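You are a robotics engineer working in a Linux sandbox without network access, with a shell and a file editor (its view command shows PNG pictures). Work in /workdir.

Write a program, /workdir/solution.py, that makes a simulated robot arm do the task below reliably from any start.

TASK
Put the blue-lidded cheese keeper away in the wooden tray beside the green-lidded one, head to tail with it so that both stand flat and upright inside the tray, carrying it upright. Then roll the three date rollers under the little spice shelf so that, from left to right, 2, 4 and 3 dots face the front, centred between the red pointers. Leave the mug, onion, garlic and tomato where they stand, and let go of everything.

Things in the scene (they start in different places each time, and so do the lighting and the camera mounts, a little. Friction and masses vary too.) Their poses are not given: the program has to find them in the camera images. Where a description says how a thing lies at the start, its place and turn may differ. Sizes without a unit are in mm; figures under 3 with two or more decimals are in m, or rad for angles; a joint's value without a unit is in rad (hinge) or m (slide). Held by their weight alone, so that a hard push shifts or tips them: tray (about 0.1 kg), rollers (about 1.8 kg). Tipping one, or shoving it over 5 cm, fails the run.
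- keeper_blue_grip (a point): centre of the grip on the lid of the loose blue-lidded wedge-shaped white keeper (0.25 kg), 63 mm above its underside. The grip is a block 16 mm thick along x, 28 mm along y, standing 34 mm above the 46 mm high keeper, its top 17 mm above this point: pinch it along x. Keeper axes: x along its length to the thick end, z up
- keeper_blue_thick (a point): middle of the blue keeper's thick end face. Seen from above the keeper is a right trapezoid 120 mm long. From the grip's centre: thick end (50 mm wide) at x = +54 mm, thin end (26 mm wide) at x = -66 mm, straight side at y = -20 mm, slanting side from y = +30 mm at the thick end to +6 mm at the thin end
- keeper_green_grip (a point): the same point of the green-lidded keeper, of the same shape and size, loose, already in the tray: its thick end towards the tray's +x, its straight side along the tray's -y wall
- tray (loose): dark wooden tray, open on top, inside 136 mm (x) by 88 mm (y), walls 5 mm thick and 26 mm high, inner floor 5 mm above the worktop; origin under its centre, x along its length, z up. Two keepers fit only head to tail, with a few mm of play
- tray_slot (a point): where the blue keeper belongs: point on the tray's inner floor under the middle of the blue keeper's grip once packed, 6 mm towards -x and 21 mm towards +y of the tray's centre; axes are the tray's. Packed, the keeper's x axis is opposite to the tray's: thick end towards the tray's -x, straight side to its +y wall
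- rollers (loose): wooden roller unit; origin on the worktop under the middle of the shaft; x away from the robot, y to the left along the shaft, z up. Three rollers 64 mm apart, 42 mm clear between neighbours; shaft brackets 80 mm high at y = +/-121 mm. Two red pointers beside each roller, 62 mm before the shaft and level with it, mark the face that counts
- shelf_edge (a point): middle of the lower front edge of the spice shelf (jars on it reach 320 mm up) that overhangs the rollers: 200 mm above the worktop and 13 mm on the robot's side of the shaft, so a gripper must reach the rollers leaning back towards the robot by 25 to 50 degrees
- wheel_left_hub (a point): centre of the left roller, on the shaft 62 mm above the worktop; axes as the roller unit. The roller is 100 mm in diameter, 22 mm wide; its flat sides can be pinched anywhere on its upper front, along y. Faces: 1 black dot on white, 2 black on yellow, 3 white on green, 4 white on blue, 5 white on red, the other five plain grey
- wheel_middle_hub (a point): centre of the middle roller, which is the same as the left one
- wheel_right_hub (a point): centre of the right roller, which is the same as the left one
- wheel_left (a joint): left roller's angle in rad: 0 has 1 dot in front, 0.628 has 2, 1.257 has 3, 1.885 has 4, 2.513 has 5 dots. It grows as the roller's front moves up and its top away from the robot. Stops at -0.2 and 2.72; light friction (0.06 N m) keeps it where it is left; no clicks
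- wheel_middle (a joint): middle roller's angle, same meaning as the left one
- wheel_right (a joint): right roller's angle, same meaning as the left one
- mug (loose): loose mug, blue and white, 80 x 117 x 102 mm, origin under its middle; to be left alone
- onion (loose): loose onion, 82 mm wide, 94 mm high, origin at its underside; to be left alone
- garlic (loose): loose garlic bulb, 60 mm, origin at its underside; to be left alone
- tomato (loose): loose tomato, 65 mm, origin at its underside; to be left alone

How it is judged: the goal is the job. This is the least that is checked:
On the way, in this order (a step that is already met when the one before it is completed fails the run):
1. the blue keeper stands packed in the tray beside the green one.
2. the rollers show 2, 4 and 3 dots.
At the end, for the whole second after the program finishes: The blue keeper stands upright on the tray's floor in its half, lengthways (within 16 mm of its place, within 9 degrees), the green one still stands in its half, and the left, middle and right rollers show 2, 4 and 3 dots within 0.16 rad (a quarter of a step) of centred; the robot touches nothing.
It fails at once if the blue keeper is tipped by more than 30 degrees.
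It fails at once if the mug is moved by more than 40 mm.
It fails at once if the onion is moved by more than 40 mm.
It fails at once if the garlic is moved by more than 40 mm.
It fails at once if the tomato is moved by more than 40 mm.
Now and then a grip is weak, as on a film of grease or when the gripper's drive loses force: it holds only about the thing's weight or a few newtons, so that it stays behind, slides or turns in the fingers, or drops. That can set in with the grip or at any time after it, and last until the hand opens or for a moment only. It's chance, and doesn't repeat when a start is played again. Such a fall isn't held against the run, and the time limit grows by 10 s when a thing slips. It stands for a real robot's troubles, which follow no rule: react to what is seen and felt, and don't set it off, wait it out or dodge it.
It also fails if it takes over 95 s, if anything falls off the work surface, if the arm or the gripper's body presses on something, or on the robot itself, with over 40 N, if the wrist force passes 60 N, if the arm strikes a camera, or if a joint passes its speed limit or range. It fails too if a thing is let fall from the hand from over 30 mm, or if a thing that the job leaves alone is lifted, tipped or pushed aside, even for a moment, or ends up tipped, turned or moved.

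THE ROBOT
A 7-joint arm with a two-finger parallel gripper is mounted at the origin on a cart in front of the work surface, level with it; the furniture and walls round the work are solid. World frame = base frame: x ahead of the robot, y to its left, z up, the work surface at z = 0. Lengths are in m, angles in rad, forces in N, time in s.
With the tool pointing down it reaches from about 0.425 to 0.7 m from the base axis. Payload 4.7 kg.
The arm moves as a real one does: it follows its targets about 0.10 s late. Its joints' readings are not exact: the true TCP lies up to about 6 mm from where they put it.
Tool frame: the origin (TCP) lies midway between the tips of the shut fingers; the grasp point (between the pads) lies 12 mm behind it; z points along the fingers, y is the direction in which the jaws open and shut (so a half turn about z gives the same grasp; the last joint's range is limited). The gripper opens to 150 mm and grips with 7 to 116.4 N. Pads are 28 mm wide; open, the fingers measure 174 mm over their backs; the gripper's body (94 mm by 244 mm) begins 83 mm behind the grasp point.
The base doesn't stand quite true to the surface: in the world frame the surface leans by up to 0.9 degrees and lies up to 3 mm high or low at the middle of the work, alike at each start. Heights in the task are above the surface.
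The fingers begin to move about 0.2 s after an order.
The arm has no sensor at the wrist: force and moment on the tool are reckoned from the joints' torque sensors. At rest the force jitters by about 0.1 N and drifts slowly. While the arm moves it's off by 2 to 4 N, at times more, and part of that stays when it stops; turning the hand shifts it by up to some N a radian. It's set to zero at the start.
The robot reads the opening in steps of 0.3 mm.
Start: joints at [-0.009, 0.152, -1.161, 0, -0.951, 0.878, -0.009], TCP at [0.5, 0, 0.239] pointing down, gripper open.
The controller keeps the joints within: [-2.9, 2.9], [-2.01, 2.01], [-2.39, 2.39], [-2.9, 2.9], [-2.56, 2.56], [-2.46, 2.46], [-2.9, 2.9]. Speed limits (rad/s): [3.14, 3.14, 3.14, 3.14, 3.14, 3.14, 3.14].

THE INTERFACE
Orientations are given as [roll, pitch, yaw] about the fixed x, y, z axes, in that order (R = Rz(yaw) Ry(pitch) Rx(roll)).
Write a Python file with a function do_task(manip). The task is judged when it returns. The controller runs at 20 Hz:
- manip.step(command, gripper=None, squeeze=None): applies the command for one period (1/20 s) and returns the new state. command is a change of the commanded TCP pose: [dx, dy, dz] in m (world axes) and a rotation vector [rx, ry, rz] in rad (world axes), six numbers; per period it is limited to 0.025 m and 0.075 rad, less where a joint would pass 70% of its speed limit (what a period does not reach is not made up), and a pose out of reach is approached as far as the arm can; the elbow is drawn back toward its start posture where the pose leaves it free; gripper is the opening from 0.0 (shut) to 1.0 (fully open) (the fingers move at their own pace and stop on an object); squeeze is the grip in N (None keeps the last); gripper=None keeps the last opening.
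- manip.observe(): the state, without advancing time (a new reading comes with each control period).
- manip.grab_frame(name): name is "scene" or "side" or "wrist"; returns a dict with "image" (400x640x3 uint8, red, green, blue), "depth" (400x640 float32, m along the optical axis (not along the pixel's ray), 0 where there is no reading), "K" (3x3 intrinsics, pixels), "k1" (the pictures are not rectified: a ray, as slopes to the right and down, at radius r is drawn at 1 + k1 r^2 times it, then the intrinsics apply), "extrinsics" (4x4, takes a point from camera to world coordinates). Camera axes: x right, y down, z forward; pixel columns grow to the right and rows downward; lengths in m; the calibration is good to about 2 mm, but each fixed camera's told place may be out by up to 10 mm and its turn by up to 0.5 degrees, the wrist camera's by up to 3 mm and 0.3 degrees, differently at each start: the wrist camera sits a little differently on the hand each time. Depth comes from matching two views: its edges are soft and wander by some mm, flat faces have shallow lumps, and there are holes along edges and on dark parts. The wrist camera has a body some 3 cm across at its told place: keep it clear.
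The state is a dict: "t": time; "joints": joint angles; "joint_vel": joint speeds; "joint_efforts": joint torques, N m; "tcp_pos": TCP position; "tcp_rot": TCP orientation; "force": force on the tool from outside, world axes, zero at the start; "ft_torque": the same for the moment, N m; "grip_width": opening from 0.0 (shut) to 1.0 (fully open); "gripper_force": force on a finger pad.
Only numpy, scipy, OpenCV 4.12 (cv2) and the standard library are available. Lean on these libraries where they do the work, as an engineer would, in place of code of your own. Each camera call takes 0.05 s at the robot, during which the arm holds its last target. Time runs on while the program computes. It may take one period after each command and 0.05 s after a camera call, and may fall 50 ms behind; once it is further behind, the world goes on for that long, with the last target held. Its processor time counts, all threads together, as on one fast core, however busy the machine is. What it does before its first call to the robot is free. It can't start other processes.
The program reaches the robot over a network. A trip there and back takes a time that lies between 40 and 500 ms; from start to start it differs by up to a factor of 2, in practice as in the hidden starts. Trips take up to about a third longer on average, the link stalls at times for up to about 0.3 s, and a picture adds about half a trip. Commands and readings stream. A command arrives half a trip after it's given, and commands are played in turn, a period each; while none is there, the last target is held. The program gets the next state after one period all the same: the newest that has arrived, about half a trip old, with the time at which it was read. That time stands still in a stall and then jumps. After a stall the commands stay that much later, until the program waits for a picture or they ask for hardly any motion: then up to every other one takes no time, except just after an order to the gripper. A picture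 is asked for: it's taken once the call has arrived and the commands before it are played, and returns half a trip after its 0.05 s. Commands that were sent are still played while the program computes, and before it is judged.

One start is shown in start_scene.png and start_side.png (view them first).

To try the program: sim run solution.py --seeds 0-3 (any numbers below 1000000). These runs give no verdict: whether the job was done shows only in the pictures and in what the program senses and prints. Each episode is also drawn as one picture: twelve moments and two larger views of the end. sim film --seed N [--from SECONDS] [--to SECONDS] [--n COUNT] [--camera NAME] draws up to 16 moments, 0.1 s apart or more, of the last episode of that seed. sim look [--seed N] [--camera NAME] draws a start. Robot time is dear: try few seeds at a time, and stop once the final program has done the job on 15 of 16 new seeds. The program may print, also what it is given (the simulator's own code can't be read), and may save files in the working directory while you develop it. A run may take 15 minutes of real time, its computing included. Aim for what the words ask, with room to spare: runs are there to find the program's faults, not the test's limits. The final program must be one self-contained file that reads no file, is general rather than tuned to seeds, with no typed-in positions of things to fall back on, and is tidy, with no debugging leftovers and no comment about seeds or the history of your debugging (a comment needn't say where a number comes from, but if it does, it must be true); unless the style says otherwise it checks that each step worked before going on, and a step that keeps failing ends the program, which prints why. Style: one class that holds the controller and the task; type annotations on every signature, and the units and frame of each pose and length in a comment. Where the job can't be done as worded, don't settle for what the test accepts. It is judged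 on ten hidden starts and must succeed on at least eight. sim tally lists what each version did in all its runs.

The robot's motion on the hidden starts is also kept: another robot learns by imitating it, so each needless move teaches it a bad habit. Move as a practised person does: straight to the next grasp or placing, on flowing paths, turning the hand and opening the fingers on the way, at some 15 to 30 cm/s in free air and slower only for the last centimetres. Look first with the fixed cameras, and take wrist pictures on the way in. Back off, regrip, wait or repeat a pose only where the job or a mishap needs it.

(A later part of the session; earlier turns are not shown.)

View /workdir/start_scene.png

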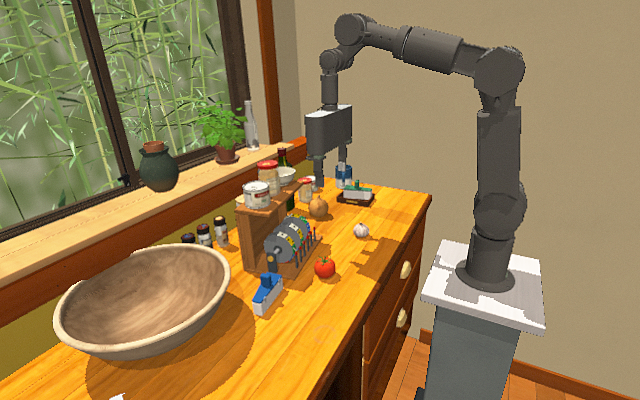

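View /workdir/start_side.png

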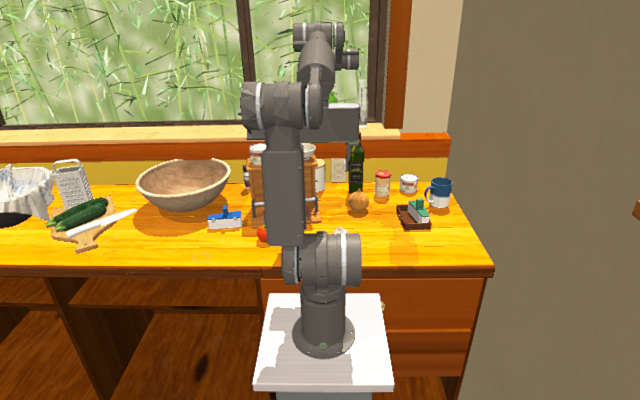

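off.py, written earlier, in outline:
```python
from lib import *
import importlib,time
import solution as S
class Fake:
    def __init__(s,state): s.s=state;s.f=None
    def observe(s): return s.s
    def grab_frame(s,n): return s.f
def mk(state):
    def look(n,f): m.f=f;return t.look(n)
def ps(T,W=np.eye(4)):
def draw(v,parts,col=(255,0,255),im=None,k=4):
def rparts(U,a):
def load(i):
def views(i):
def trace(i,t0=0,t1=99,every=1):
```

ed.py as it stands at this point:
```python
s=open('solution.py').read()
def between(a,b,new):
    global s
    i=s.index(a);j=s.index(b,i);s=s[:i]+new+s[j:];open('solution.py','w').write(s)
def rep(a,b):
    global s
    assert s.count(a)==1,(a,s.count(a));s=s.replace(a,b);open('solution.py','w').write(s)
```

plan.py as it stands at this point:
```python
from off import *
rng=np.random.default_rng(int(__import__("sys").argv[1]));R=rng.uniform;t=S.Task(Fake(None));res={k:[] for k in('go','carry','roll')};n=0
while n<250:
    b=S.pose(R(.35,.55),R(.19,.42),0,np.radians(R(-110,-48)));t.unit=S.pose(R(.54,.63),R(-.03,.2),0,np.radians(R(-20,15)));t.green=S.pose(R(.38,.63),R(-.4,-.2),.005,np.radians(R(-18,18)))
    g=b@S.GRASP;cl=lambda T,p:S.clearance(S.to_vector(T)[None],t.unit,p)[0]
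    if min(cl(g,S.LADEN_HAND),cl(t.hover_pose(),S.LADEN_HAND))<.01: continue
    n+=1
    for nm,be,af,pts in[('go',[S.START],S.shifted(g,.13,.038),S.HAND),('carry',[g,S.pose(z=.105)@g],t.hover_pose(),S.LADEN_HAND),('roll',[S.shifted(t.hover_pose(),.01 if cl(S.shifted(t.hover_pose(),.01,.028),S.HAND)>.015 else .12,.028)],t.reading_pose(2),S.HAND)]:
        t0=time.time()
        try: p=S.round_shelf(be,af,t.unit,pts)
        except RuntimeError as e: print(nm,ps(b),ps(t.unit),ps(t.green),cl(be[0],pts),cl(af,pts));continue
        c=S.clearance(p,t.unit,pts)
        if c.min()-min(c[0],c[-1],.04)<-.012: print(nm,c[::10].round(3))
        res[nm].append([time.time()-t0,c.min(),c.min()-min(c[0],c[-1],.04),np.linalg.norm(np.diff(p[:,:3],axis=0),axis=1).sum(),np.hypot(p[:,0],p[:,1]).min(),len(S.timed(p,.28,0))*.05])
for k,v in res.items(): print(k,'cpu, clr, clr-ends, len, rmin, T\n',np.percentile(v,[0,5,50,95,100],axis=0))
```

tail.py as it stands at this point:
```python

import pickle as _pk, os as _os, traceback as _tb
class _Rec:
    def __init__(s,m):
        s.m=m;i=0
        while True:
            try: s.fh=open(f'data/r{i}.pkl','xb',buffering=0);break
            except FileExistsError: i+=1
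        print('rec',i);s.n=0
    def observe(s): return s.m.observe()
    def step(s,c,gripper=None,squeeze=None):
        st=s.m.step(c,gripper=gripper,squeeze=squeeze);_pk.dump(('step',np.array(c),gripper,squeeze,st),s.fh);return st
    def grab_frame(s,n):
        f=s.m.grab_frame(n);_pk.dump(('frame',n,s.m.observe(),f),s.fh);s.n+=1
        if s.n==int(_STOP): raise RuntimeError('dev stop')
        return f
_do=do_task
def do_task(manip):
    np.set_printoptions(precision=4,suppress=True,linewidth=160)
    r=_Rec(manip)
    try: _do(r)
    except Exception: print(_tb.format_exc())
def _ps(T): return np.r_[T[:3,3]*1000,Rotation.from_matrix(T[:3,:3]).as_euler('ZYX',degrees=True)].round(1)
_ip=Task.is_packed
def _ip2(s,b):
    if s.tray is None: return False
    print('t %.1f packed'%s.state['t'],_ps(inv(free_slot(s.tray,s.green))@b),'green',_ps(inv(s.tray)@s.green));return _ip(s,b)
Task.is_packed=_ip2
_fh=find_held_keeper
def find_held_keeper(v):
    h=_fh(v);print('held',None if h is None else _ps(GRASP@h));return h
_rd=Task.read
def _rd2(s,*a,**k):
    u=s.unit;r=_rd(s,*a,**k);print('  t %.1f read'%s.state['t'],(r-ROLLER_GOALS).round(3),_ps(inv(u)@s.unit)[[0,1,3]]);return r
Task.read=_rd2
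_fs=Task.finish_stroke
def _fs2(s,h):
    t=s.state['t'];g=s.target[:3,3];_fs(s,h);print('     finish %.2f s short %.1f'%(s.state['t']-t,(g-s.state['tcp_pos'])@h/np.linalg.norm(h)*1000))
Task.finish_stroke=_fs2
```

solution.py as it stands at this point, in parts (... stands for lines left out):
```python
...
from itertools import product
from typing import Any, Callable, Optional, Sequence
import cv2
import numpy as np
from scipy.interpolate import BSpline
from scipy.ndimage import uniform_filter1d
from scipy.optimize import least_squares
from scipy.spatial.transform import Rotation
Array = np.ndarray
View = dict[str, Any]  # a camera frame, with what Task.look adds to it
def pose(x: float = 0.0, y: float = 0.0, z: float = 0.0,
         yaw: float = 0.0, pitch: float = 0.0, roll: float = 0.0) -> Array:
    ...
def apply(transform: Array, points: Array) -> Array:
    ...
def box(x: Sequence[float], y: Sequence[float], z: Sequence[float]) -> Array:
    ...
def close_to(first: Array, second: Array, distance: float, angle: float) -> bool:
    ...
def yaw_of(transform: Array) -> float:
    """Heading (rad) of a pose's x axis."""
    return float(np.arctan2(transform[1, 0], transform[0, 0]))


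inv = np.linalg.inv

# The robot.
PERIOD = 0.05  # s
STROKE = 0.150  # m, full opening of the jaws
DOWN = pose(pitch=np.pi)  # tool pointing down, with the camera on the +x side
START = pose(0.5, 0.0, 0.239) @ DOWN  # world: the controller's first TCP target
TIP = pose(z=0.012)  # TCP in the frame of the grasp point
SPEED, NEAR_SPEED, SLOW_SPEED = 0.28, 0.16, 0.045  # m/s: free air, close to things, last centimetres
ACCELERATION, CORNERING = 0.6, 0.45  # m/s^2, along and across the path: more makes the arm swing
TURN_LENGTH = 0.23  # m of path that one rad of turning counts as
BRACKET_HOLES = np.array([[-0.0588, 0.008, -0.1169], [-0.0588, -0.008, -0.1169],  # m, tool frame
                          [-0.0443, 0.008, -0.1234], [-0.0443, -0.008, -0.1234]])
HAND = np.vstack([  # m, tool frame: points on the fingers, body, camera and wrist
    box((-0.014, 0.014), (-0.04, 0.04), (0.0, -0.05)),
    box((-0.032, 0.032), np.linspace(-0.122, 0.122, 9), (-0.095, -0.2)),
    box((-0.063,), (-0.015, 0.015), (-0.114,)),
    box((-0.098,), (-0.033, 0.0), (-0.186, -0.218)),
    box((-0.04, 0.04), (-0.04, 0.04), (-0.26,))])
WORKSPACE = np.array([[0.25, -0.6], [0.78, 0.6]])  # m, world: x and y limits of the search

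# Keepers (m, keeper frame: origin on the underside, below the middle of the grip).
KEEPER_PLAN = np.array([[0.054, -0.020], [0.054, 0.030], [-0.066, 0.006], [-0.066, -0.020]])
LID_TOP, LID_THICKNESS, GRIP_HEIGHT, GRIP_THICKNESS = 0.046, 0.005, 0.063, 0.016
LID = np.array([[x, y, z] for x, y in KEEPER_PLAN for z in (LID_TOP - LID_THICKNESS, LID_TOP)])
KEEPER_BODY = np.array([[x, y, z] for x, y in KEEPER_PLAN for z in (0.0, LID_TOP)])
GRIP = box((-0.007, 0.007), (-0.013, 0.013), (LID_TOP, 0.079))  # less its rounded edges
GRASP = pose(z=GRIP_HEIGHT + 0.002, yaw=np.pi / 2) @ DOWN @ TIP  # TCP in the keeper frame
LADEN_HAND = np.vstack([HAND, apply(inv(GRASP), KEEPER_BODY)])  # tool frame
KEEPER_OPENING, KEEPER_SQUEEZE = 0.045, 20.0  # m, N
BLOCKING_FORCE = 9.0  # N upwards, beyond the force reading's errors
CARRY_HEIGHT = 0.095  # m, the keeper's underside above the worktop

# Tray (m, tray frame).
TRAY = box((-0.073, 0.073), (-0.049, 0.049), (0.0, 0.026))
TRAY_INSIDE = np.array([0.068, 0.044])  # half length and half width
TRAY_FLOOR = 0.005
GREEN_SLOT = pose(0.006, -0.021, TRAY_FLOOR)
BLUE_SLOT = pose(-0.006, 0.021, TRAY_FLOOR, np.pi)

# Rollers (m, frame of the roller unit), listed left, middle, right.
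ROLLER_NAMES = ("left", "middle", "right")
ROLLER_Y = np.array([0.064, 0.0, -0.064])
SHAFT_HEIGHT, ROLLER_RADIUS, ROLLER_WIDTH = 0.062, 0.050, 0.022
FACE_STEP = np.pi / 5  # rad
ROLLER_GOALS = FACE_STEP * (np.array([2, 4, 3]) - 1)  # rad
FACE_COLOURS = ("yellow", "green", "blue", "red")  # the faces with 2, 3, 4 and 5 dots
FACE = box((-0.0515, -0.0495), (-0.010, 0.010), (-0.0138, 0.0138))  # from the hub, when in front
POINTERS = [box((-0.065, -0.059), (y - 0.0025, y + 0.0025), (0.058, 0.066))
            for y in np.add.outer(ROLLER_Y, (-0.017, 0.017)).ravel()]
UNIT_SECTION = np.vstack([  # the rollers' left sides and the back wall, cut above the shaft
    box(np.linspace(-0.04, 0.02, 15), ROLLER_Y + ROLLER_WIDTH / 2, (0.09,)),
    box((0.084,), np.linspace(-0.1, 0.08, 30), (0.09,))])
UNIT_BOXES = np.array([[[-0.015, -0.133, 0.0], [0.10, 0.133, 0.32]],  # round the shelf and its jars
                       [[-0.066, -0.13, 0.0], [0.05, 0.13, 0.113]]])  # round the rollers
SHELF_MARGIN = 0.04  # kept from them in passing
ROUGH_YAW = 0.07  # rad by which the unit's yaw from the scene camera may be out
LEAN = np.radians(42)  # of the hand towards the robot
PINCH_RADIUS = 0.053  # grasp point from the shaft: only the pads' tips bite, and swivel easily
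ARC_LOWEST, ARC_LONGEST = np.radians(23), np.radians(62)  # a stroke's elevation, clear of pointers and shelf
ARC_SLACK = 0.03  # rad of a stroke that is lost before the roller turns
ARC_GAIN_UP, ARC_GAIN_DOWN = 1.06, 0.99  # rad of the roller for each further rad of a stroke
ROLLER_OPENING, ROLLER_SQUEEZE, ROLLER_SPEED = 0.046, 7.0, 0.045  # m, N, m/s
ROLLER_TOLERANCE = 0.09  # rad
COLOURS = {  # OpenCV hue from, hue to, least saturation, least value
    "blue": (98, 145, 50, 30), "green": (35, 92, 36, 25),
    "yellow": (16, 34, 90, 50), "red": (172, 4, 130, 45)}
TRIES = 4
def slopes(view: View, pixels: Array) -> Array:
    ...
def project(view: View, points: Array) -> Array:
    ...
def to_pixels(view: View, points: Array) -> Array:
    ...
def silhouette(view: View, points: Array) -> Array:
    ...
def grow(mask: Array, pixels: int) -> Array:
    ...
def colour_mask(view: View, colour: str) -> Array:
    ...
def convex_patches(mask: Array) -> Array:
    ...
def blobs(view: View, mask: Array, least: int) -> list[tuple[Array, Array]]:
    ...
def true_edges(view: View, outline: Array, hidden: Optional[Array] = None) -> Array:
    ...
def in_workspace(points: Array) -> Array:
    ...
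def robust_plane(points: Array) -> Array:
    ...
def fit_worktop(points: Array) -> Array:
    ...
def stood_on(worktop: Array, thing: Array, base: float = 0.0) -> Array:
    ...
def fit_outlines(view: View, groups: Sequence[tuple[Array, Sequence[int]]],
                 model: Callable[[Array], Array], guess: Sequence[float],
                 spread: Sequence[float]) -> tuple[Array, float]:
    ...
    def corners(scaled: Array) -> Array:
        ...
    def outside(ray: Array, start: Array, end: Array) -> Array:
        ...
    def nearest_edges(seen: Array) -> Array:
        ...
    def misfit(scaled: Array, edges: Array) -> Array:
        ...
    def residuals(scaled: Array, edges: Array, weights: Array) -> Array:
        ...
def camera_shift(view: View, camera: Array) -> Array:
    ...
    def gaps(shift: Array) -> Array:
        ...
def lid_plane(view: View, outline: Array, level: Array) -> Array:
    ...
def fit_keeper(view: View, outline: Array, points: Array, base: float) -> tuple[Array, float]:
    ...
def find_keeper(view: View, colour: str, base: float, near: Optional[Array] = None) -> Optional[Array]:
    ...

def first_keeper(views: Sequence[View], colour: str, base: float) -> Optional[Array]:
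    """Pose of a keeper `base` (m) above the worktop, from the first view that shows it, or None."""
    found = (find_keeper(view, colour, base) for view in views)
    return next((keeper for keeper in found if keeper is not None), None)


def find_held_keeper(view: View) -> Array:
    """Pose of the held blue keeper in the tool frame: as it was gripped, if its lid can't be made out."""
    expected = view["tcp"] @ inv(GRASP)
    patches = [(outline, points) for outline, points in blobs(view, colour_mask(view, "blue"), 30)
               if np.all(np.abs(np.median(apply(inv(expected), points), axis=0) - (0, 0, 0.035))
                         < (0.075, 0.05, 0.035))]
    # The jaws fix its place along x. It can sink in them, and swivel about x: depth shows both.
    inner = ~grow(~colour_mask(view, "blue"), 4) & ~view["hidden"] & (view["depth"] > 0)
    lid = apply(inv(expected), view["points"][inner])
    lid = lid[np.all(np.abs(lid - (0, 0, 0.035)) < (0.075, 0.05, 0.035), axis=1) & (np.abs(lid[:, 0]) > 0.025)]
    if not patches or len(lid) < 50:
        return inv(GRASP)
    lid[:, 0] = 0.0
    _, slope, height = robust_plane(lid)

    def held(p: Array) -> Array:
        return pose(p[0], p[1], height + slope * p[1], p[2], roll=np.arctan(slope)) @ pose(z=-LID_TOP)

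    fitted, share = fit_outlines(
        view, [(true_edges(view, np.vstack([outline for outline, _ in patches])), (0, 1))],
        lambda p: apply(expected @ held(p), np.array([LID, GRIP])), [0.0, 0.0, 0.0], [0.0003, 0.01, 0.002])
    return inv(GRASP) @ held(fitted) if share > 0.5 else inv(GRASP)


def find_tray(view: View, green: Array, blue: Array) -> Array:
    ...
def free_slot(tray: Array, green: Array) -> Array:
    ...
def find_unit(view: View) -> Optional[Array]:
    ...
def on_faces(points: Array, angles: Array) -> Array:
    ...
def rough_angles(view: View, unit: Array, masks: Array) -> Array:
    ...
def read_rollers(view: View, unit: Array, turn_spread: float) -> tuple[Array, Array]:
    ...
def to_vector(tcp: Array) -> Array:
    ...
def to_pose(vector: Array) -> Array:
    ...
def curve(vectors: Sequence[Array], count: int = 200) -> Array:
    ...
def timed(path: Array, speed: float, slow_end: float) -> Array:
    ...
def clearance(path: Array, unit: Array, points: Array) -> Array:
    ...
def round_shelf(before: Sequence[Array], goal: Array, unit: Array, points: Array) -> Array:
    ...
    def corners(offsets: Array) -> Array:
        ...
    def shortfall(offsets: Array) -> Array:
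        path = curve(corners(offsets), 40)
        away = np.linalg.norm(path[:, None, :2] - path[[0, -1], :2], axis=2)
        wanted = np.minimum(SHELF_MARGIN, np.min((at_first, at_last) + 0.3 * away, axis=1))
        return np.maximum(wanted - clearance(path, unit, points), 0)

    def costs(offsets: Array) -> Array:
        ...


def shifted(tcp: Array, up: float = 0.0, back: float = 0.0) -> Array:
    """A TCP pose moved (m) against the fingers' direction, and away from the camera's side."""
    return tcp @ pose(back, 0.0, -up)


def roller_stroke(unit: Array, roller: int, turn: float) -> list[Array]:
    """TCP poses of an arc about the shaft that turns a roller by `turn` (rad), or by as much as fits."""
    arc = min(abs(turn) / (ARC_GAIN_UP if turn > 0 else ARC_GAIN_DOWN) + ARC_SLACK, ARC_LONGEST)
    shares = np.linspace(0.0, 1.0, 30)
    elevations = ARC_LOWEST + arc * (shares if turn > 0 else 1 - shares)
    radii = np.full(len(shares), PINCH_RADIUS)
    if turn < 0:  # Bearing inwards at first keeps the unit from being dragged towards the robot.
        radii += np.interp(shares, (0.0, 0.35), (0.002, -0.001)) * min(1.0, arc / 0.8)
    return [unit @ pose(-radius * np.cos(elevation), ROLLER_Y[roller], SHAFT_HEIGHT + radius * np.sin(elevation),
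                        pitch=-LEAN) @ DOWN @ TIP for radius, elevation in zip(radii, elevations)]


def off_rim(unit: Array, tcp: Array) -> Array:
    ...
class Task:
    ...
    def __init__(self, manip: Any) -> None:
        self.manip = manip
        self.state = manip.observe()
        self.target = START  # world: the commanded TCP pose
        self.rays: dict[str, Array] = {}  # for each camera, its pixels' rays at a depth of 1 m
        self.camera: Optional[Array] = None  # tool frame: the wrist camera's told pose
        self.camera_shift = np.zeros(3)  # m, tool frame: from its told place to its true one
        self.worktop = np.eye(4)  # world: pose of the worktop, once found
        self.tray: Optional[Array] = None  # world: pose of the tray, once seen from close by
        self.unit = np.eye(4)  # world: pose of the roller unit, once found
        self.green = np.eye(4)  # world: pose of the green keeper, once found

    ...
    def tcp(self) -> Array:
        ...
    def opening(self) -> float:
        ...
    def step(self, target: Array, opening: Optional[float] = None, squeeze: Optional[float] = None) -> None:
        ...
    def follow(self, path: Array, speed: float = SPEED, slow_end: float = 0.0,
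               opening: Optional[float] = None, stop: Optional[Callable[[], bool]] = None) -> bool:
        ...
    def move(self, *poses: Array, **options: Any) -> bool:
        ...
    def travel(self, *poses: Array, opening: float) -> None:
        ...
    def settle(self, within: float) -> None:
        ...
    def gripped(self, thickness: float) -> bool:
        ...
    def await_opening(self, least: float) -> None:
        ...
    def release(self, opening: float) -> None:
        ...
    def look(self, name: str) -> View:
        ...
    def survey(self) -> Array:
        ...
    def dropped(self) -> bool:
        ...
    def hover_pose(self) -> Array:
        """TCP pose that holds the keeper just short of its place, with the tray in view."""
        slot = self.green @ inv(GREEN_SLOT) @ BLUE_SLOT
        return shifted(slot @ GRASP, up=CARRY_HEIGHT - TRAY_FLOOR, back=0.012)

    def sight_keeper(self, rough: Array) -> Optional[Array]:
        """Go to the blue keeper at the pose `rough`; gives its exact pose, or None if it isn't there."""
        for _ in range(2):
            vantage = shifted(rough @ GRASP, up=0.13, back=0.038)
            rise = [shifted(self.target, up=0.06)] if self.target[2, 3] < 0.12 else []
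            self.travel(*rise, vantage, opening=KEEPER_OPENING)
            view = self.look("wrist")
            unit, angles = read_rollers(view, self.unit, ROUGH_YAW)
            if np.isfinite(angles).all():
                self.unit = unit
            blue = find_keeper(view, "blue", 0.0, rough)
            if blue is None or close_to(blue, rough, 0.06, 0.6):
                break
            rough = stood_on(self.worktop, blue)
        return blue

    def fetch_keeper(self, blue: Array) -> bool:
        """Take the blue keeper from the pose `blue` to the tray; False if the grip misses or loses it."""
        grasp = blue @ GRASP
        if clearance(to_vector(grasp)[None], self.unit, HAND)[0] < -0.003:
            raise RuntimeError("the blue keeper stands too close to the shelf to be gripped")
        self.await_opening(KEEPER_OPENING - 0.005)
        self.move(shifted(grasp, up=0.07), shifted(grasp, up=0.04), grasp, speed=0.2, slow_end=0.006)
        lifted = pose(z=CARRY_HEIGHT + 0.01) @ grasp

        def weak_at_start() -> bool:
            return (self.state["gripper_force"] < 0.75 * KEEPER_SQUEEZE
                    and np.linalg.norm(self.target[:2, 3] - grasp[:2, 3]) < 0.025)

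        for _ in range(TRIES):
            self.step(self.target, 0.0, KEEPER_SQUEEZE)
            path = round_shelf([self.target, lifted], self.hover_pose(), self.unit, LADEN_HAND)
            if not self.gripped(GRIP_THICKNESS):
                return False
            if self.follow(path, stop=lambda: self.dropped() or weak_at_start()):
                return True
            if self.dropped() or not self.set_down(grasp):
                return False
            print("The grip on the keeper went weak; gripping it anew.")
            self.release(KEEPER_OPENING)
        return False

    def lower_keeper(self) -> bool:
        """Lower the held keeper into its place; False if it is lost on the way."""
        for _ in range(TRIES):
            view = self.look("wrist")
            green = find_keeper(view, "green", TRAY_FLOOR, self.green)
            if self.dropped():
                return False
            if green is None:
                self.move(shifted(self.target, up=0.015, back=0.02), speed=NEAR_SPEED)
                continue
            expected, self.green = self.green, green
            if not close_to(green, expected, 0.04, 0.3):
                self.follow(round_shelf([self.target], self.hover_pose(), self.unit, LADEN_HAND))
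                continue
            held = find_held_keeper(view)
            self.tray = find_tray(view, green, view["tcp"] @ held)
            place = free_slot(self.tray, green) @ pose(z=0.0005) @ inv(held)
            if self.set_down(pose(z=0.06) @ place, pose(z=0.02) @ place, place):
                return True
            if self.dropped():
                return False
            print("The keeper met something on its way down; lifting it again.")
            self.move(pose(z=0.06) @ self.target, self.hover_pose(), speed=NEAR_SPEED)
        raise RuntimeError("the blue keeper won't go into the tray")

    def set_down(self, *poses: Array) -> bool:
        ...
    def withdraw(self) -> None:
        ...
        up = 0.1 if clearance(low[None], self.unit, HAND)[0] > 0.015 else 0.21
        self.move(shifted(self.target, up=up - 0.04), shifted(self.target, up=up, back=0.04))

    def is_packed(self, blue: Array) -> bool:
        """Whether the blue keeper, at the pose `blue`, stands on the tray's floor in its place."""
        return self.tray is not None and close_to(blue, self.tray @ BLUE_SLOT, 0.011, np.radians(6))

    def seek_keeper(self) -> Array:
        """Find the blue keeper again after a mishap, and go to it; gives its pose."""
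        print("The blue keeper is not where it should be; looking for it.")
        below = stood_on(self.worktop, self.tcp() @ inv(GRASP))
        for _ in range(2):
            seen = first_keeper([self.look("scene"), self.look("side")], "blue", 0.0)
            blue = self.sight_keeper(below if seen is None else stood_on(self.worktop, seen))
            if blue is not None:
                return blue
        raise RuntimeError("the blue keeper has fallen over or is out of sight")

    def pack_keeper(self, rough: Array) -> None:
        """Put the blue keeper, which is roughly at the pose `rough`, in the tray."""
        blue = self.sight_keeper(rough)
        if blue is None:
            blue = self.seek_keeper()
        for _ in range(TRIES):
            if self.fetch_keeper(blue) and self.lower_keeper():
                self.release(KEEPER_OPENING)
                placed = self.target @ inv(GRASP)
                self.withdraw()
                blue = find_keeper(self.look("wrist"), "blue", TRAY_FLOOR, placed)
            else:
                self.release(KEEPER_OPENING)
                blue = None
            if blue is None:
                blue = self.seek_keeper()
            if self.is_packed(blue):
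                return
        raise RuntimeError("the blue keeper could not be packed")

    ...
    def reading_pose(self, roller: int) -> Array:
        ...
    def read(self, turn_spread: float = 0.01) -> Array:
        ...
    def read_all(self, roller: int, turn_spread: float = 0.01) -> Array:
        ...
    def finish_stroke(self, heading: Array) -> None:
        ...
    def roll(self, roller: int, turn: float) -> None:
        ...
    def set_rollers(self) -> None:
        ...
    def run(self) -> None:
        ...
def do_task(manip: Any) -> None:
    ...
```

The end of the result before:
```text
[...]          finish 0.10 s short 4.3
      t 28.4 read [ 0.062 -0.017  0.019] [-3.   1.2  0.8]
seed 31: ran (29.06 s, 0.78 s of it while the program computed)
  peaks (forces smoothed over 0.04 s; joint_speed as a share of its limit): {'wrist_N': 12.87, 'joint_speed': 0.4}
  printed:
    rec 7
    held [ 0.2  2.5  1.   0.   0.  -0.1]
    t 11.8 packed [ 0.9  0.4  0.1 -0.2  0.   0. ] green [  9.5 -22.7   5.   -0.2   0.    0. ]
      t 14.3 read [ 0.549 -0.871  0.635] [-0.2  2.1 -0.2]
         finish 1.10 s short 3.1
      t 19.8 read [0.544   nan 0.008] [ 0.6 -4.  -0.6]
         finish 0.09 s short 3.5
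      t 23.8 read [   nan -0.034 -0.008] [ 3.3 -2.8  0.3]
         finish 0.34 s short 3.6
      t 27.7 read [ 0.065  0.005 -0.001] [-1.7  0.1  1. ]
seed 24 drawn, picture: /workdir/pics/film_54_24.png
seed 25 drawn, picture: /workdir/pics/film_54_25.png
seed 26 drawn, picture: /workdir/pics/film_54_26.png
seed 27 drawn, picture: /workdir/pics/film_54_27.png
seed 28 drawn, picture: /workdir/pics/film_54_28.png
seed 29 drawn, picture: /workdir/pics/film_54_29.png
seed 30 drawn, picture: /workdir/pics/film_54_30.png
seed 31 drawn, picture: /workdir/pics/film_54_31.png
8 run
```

```bash
cd /workdir; for i in 0 1 2 3 4 5 6 7; do mv data/r$i.pkl data/keep/c$i.pkl; done; cat > a.py <<'E'
from off import *
t,V,ev=views('data/keep/c5.pkl');U0=S.stood_on(V[2]['worktop'],S.find_unit(V[0]));U,a=S.read_rollers(V[3],U0,.07);b=S.find_keeper(V[3],'blue',0);print(ps(U0),ps(U),a,ps(b),ps(b,U),S.clearance(S.to_vector(b@S.GRASP)[None],U,S.HAND),S.clearance(S.to_vector(b@S.GRASP)[None],U0,S.HAND),ps(S.read_rollers(V[2],U0,.07)[0]))
trace('data/keep/c5.pkl',2.3,4,2)
cv2.imwrite('pics/a.png',np.vstack([draw(V[k],[S.apply(U,S.box((-.015,.1),(-.133,.133),(.2,.215)))]+rparts(U,a),k=2) for k in (2,3)]))
E
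python3 a.py
```

View /workdir/pics/film_54_29.png

View /workdir/pics/a.png

```text
[547.   24.    0.9  -4.    0.2   0.6] [535.3  27.8   2.1  -3.2   0.1   0.4] [1.2298    nan    nan] [524.7 272.4   3.7 -75.    0.4   0. ] [-24.4 243.5  -0.3 -71.7   0.    0. ] [0.0015] [0.0087] [547.   24.    0.9  -4.    0.2   0.6]
 2.30 [490.4 246.1 188.3] [-23.3 -29.2   3.9] [-0.4  0.2 -5.8] F [-0.6  2.  -0.9] w 45.0 g 0.0 
 2.42 [496.  253.1 187. ] [-12.4 -16.5   1.5] [-0.1 -0.2 -3.7] F [ 0.2  1.8 -0.1] w 45.0 g 0.0 
 2.50 [498.2 255.8 186.5] [ -8.1 -10.4   0.1] [-0.2 -0.1 -2.3] F [-1.  -0.2 -0.7] w 45.0 g 0.0 
 2.61 [498.5 256.3 186.4] [-3.2 -3.8 -0.8] [-0.1 -0.1 -0.8] F [-0.7  1.  -0.4] w 45.0 g 0.0 
frame wrist 2.7833 [-0.5 -0.8 -0.5]
 2.98 [499.1 256.6 185.2] [-0.7 -0.6  0.8] [-0.  -0.  -0.1] F [-2.3  1.2  0.1] w 45.0 g 0.0 
 3.06 [501.4 257.9 179.9] [-2.8 -1.7  5.8] [ 0.  -0.  -0.1] F [-2.3  1.3  0.2] w 45.0 g 0.0 
 3.17 [506.  260.6 169.1] [-6.5 -3.9 14.3] [-0.   0.1 -0.1] F [-1.7  1.5  0.6] w 45.0 g 0.0 
 3.27 [512.5 264.3 153.3] [-11.1  -6.4  24.3] [-0.1  0.3 -0.2] F [-3.7  0.7  1.6] w 45.0 g 0.0 
 3.38 [519.1 268.1 135.5] [-8.9 -5.  30.8] [ 0.2 -0.2 -0.2] F [-0.   1.5  2.1] w 45.0 g 0.0 
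 3.46 [523.6 270.8 120.4] [-7.6 -3.9 30.4] [ 0.2 -0.2 -0.1] F [-0.9  2.6  0.2] w 45.0 g 0.0 
 3.58 [524.9 271.6 109.2] [-3.7 -1.2 19.7] [ 0.1  0.1 -0.1] F [-0.7  1.7 -0.1] w 45.0 g 0.0 
 3.67 [524.9 271.7  95.8] [-0.4  0.8 19.3] [ 0.2 -0.  -0. ] F [-1.6  1.7  0.1] w 45.0 g 0.0
```

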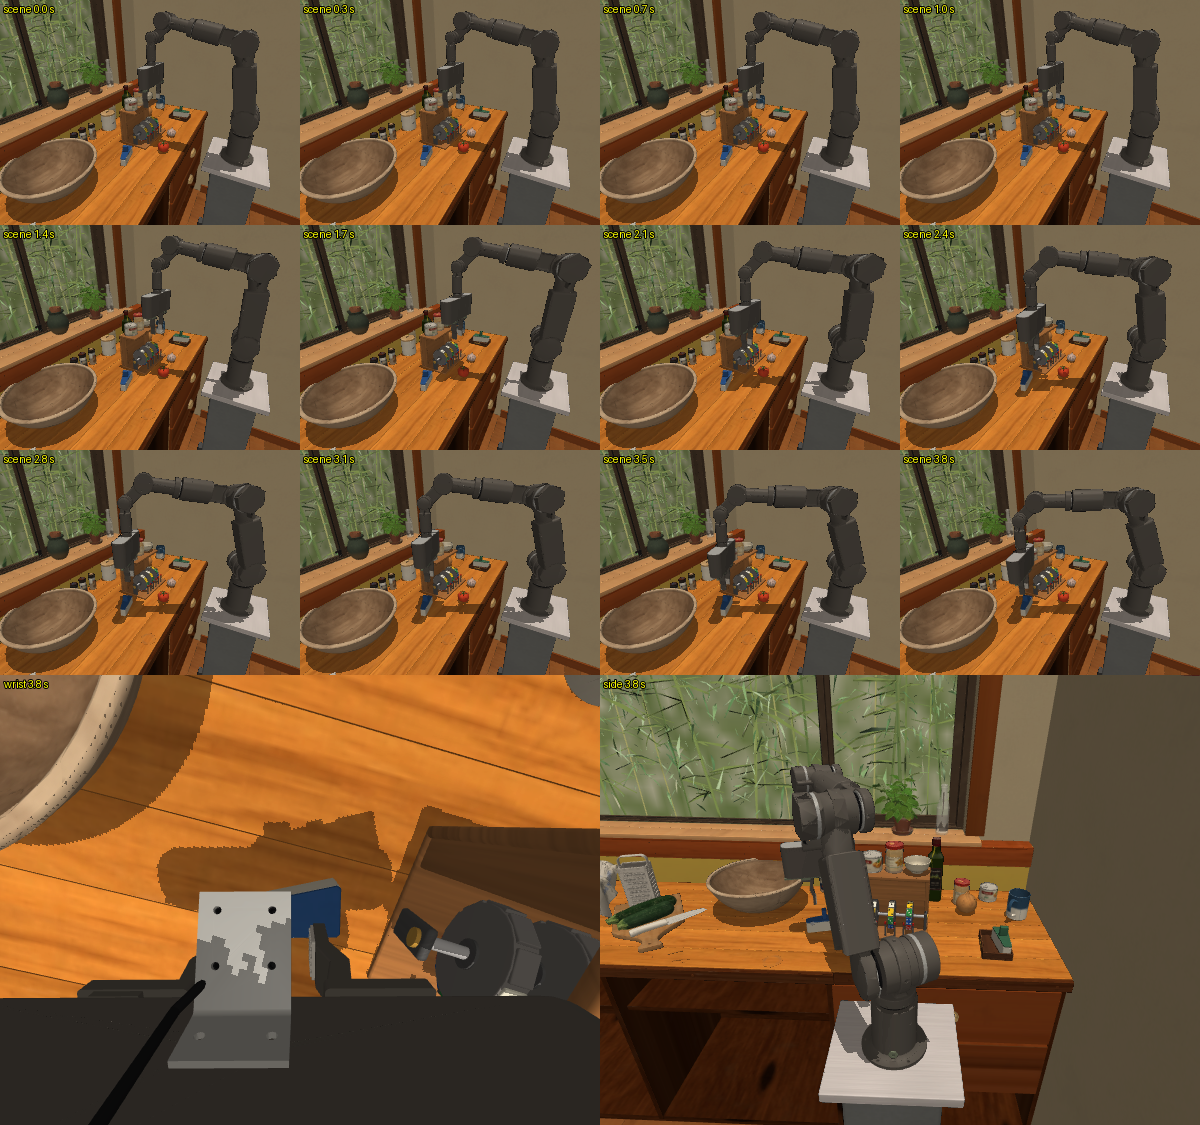

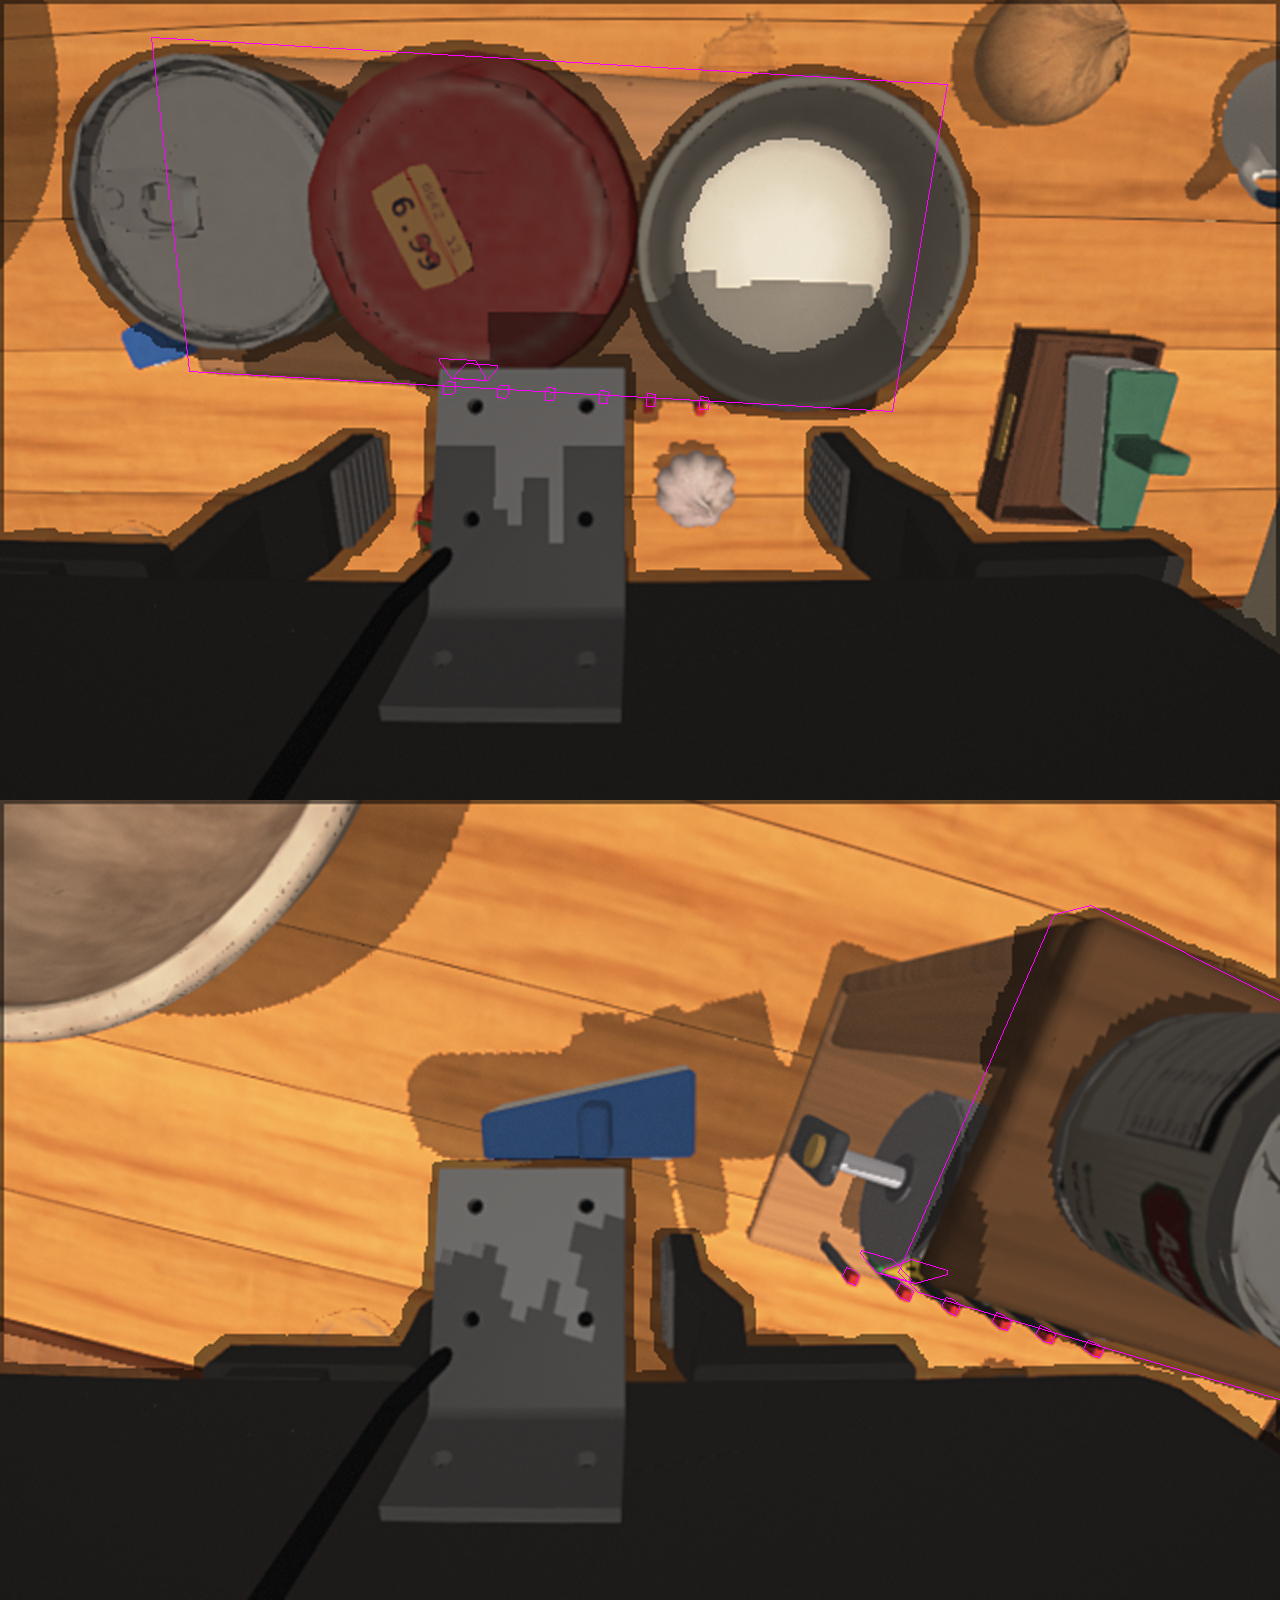

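```bash
cd /workdir; python3 - <<'E'
from ed import *
rep("    box((-0.063,), (-0.015","    box((-0.032, 0.0, 0.032), (-0.122, 0.122), (-0.13, -0.165)),\n    box((-0.063,), (-0.015")
between("UNIT_BOXES =","SHELF_MARGIN","""UNIT_BOXES = np.array([[[-0.015, -0.133, 0.2], [0.10, 0.133, 0.32]],  # round the shelf and its jars,
                       [[0.055, -0.133, 0.0], [0.10, 0.133, 0.2]],  # its stand
                       [[-0.066, -0.13, 0.0], [0.055, 0.13, 0.113]]])  # and the rollers
""")
between("GRASP = pose(z=GRIP","KEEPER_OPENING,","""GRASP_LEANS = np.radians([0, 10, 15, 20, 25, 30])  # about the pinch, where the shelf is in the way
GRASP_MARGIN = 0.03  # wanted between the hand and the shelf
""")
rep('''def find_held_keeper(view: View) -> Array:
    """Pose of the held blue keeper in the tool frame: as it was gripped, if its lid can't be made out."""
    expected = view["tcp"] @ inv(GRASP)''','''def find_held_keeper(view: View, gripped: Array) -> Array:
    """Pose of the held blue keeper in the tool frame; `gripped` (the same) if its lid can't be made out."""
    expected = view["tcp"] @ gripped''')
rep("        return inv(GRASP)\n","        return gripped\n")
rep("return inv(GRASP) @ held(fitted) if share > 0.5 else inv(GRASP)","return gripped @ held(fitted) if share > 0.5 else gripped")
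rep("def roller_stroke",'''def choose_grasp(keeper: Array, unit: Array) -> tuple[Array, float]:
    """The most upright TCP pose (keeper frame) on a keeper's grip, and the room (m) it leaves to the unit."""
    options = []
    for lean in GRASP_LEANS:
        height = GRIP_HEIGHT + 0.002 + 0.01 * np.sin(lean)  # keeps the pads' corners off the lid
        grasp = pose(z=height, yaw=np.pi / 2, pitch=-lean) @ DOWN @ TIP
        approach = np.array([to_vector(shifted(keeper @ grasp, up)) for up in np.linspace(0.0, 0.1, 6)])
        options.append((grasp, float(clearance(approach, unit, HAND).min())))
        if options[-1][1] > GRASP_MARGIN:
            break
    return max(options, key=lambda option: option[1])


def roller_stroke''')
rep('''        self.tray: Optional''','''        self.grasp = np.eye(4)  # blue keeper's frame: TCP pose on its grip, once chosen
        self.tray: Optional''')
rep('''        return shifted(slot @ GRASP, up=CARRY_HEIGHT - TRAY_FLOOR, back=0.012)
''','''        slant = -self.grasp[2, 2]
        return shifted(slot @ self.grasp, up=(CARRY_HEIGHT - TRAY_FLOOR) / slant, back=0.012)

    def carry_path(self, *poses: Array) -> Array:
        """Pose vectors that take the held keeper by the TCP poses, and round the shelf, to the tray."""
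        laden = np.vstack([HAND, apply(inv(self.grasp), KEEPER_BODY)])
        return round_shelf([self.target, *poses], self.hover_pose(), self.unit, laden)
''')
rep('''            vantage = shifted(rough @ GRASP, up=0.13, back=0.038)
''','''            vantage = shifted(rough @ choose_grasp(rough, self.unit)[0], up=0.13, back=0.042)
''')
rep('''            unit, angles = read_rollers(view, self.unit, ROUGH_YAW)
            if np.isfinite(angles).all():
                self.unit = unit
''','''            self.unit = read_rollers(view, self.unit, ROUGH_YAW)[0]
''')
rep('''        grasp = blue @ GRASP
        if clearance(to_vector(grasp)[None], self.unit, HAND)[0] < -0.003:
''','''        self.grasp, room = choose_grasp(blue, self.unit)
        grasp = blue @ self.grasp
        if room < 0.005:
''')
rep("        lifted = pose(z=CARRY_HEIGHT + 0.01) @ grasp\n","        lifted = shifted(grasp, up=(CARRY_HEIGHT + 0.01) / -self.grasp[2, 2])\n")
rep("round_shelf([self.target, lifted], self.hover_pose(), self.unit, LADEN_HAND)","self.carry_path(lifted)")
rep("round_shelf([self.target], self.hover_pose(), self.unit, LADEN_HAND)","self.carry_path()")
rep("find_held_keeper(view)","find_held_keeper(view, inv(self.grasp))")
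rep('''        below = stood_on(self.worktop, self.tcp() @ inv(GRASP))
''','')
rep("def seek_keeper(self) -> Array:","def seek_keeper(self, last: Array) -> Array:")
rep('"""Find the blue keeper again after a mishap, and go to it; gives its pose."""','"""Find the blue keeper, last known at the pose `last`, and go to it; gives its pose."""')
rep("self.sight_keeper(below if seen is None else stood_on(self.worktop, seen))","self.sight_keeper(stood_on(self.worktop, last if seen is None else seen))")
between('''        blue = self.sight_keeper(rough)
        if blue''','''            if self.is_packed''','''        blue = self.sight_keeper(rough)
        if blue is None:
            blue = self.seek_keeper(rough)
        for _ in range(TRIES):
            placed = self.fetch_keeper(blue) and self.lower_keeper()
            last, blue = self.tcp() @ inv(self.grasp), None
            self.release(KEEPER_OPENING)
            if placed:
                self.withdraw()
                blue = find_keeper(self.look("wrist"), "blue", TRAY_FLOOR, last)
            if blue is None:
                blue = self.seek_keeper(last)
''')
rep("+ 0.3 * away","+ 0.2 * away")
E
grep -n GRASP solution.py
sed -i "s/^def find_held_keeper(v):/def find_held_keeper(v,g):/; s/h=_fh(v);print('held',None if h is None else _ps(GRASP@h))/h=_fh(v,g);print('held',_ps(inv(g)@h),'lean %.0f'%np.degrees(np.arccos(min(1,-g[2,2]))))/" tail.py
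cat > plan.py <<'E'
from off import *
import sys
rng=np.random.default_rng(int(sys.argv[1]));R=rng.uniform;t=S.Task(Fake(None));res={k:[] for k in('go','carry','roll')};n=0;im=np.full((1000,1500,3),255,np.uint8);k=0;leans=[]
def px(p,k): return np.c_[(k%3)*500+250-p[:,1]*500,(k//3)*330+(.8-p[:,0])*500].astype(np.int32)
while n<200:
    b=S.pose(R(.35,.55),R(.19,.42),0,np.radians(R(-110,-48)));t.unit=S.pose(R(.53,.63),R(-.03,.2),0,np.radians(R(-20,15)));t.green=S.pose(R(.38,.63),R(-.4,-.2),.005,np.radians(R(-18,18)))
    cl=lambda T,p:S.clearance(S.to_vector(T)[None],t.unit,p)[0]
    if S.clearance(S.to_vector(b@S.DOWN)[None],t.unit,S.apply(S.DOWN,S.KEEPER_BODY))[0]<.04: continue
    t.grasp=S.choose_grasp(S.pose(0,1),t.unit)[0]
    if cl(t.hover_pose(),S.HAND)<.02: continue
    t.grasp,room=S.choose_grasp(b,t.unit);g=b@t.grasp;L=np.vstack([S.HAND,S.apply(S.inv(t.grasp),S.KEEPER_BODY)]);n+=1;leans.append(np.degrees(np.arccos(-t.grasp[2,2])).round())
    if room<.025 or cl(t.hover_pose(),L)<.015: print('tight',round(room,3),round(cl(t.hover_pose(),L),3),leans[-1],ps(b,t.unit)[:4],ps(t.green,t.unit)[:4]);continue
    pl=t.green@S.inv(S.GREEN_SLOT)@S.BLUE_SLOT@t.grasp;w=S.shifted(pl,.1,.04);w=w if cl(w,S.HAND)>.015 else S.shifted(pl,.21,.04)
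    for nm,be,af,pts in[('go',[S.START],S.shifted(g,.13,.042),S.HAND),('carry',[g,S.shifted(g,.105/-t.grasp[2,2])],t.hover_pose(),L),('roll',[w],t.reading_pose(2),S.HAND)]:
        t0=time.time()
        try: p=S.round_shelf(be,af,t.unit,pts)
        except RuntimeError as e: print(nm,ps(b),ps(t.unit),ps(t.green),cl(be[0],pts),cl(af,pts));continue
        dt=time.time()-t0;c=S.clearance(p,t.unit,pts);ln=np.linalg.norm(np.diff(p[:,:2],axis=0),axis=1).sum();ratio=ln-np.linalg.norm(p[0,:2]-p[-1,:2])
        res[nm].append([dt,c.min(),c.min()-min(c[0],c[-1],.04),ratio,np.hypot(p[:,0],p[:,1]).min(),len(S.timed(p,.28,0))*.05])
        if (ratio>.2 or res[nm][-1][2]<-.014) and k<9:
            cv2.polylines(im,[px(p,k)],False,(0,0,255));cv2.polylines(im,[cv2.convexHull(px(S.apply(t.unit,S.box((-.015,.1),(-.133,.133),(0,))),k))],True,(0,0,0),2)
            for q in p[np.r_[0:200:25,199]]: cv2.polylines(im,[cv2.convexHull(px(S.apply(S.to_pose(q),S.box((-.032,.032),(-.122,.122),(-.1,))),k))],True,(200,150,0))
            k+=1
print(np.unique(leans,return_counts=True))
for kk,v in res.items(): print(kk,'cpu, clr, clr-ends, extra, rmin, T\n',np.percentile(v,[0,5,50,95,100],axis=0))
cv2.imwrite('pics/a.png',im)
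E
OMP_NUM_THREADS=1 python3 plan.py 1
```

View /workdir/pics/a.png

```text
81:GRASP_LEANS = np.radians([0, 10, 15, 20, 25, 30])  # about the pinch, where the shelf is in the way
82:GRASP_MARGIN = 0.03  # wanted between the hand and the shelf
596:    for lean in GRASP_LEANS:
601:        if options[-1][1] > GRASP_MARGIN:
tight -0.016 0.189 0.0 [  6.2 236.7   0.  -57.7] [   2.2 -408.7    5.    -3.2]
tight 0.008 -0.017 30.0 [-30.5 249.    0.  -68.2] [  -2.4 -336.     5.     6.4]
tight 0.018 0.079 25.0 [-60.  262.1   0.  -65.8] [ -21.4 -435.1    5.   -10. ]
tight 0.036 0.009 20.0 [ -12.6  253.9    0.  -102.7] [-105.7 -271.8    5.    11.9]
tight 0.013 0.075 30.0 [-81.6 227.2   0.  -52. ] [-135.  -423.8    5.    -4.7]
tight 0.03 0.012 20.0 [-93.8 224.8   0.  -61.1] [ -48.5 -318.2    5.    -9.9]
tight 0.006 0.032 30.0 [-18.  251.8   0.  -72.8] [-171.5 -265.3    5.    -3.6]
tight -0.007 0.068 0.0 [  6.6 251.5   0.  -70.4] [-201.6 -212.5    5.   -28.9]
(array([ 0., 10., 15., 20., 25., 30.]), array([182,   4,   4,   3,   3,   4]))
go cpu, clr, clr-ends, extra, rmin, T
 [[ 0.0012 -0.0178 -0.0064 -0.      0.3705  1.35  ]
 [ 0.0014 -0.0011 -0.002  -0.      0.3944  1.45  ]
 [ 0.0664  0.0267  0.      0.0012  0.4471  1.85  ]
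 [ 0.1485  0.0535  0.0135  0.0291  0.4926  2.15  ]
 [ 0.2051  0.082   0.042   0.0817  0.5     2.35  ]]
carry cpu, clr, clr-ends, extra, rmin, T
 [[ 0.0017  0.0187 -0.0124 -0.      0.2829  2.65  ]
 [ 0.0025  0.0312 -0.0067  0.      0.3169  2.7775]
 [ 0.11    0.0379 -0.0015  0.0331  0.3775  3.325 ]
 [ 0.2411  0.0665  0.0265  0.1551  0.426   3.8   ]
 [ 0.3362  0.1074  0.0674  0.2423  0.462   4.05  ]]
roll cpu, clr, clr-ends, extra, rmin, T
 [[ 0.0017  0.0187 -0.0157 -0.      0.3105  1.55  ]
 [ 0.0025  0.0273 -0.0011  0.      0.3792  1.75  ]
 [ 0.1185  0.0395 -0.0003  0.0308  0.4313  2.05  ]
 [ 0.2823  0.0523  0.0123  0.1775  0.4902  2.4725]
 [ 0.3094  0.0523  0.0123  0.2724  0.5112  2.7   ]]
```

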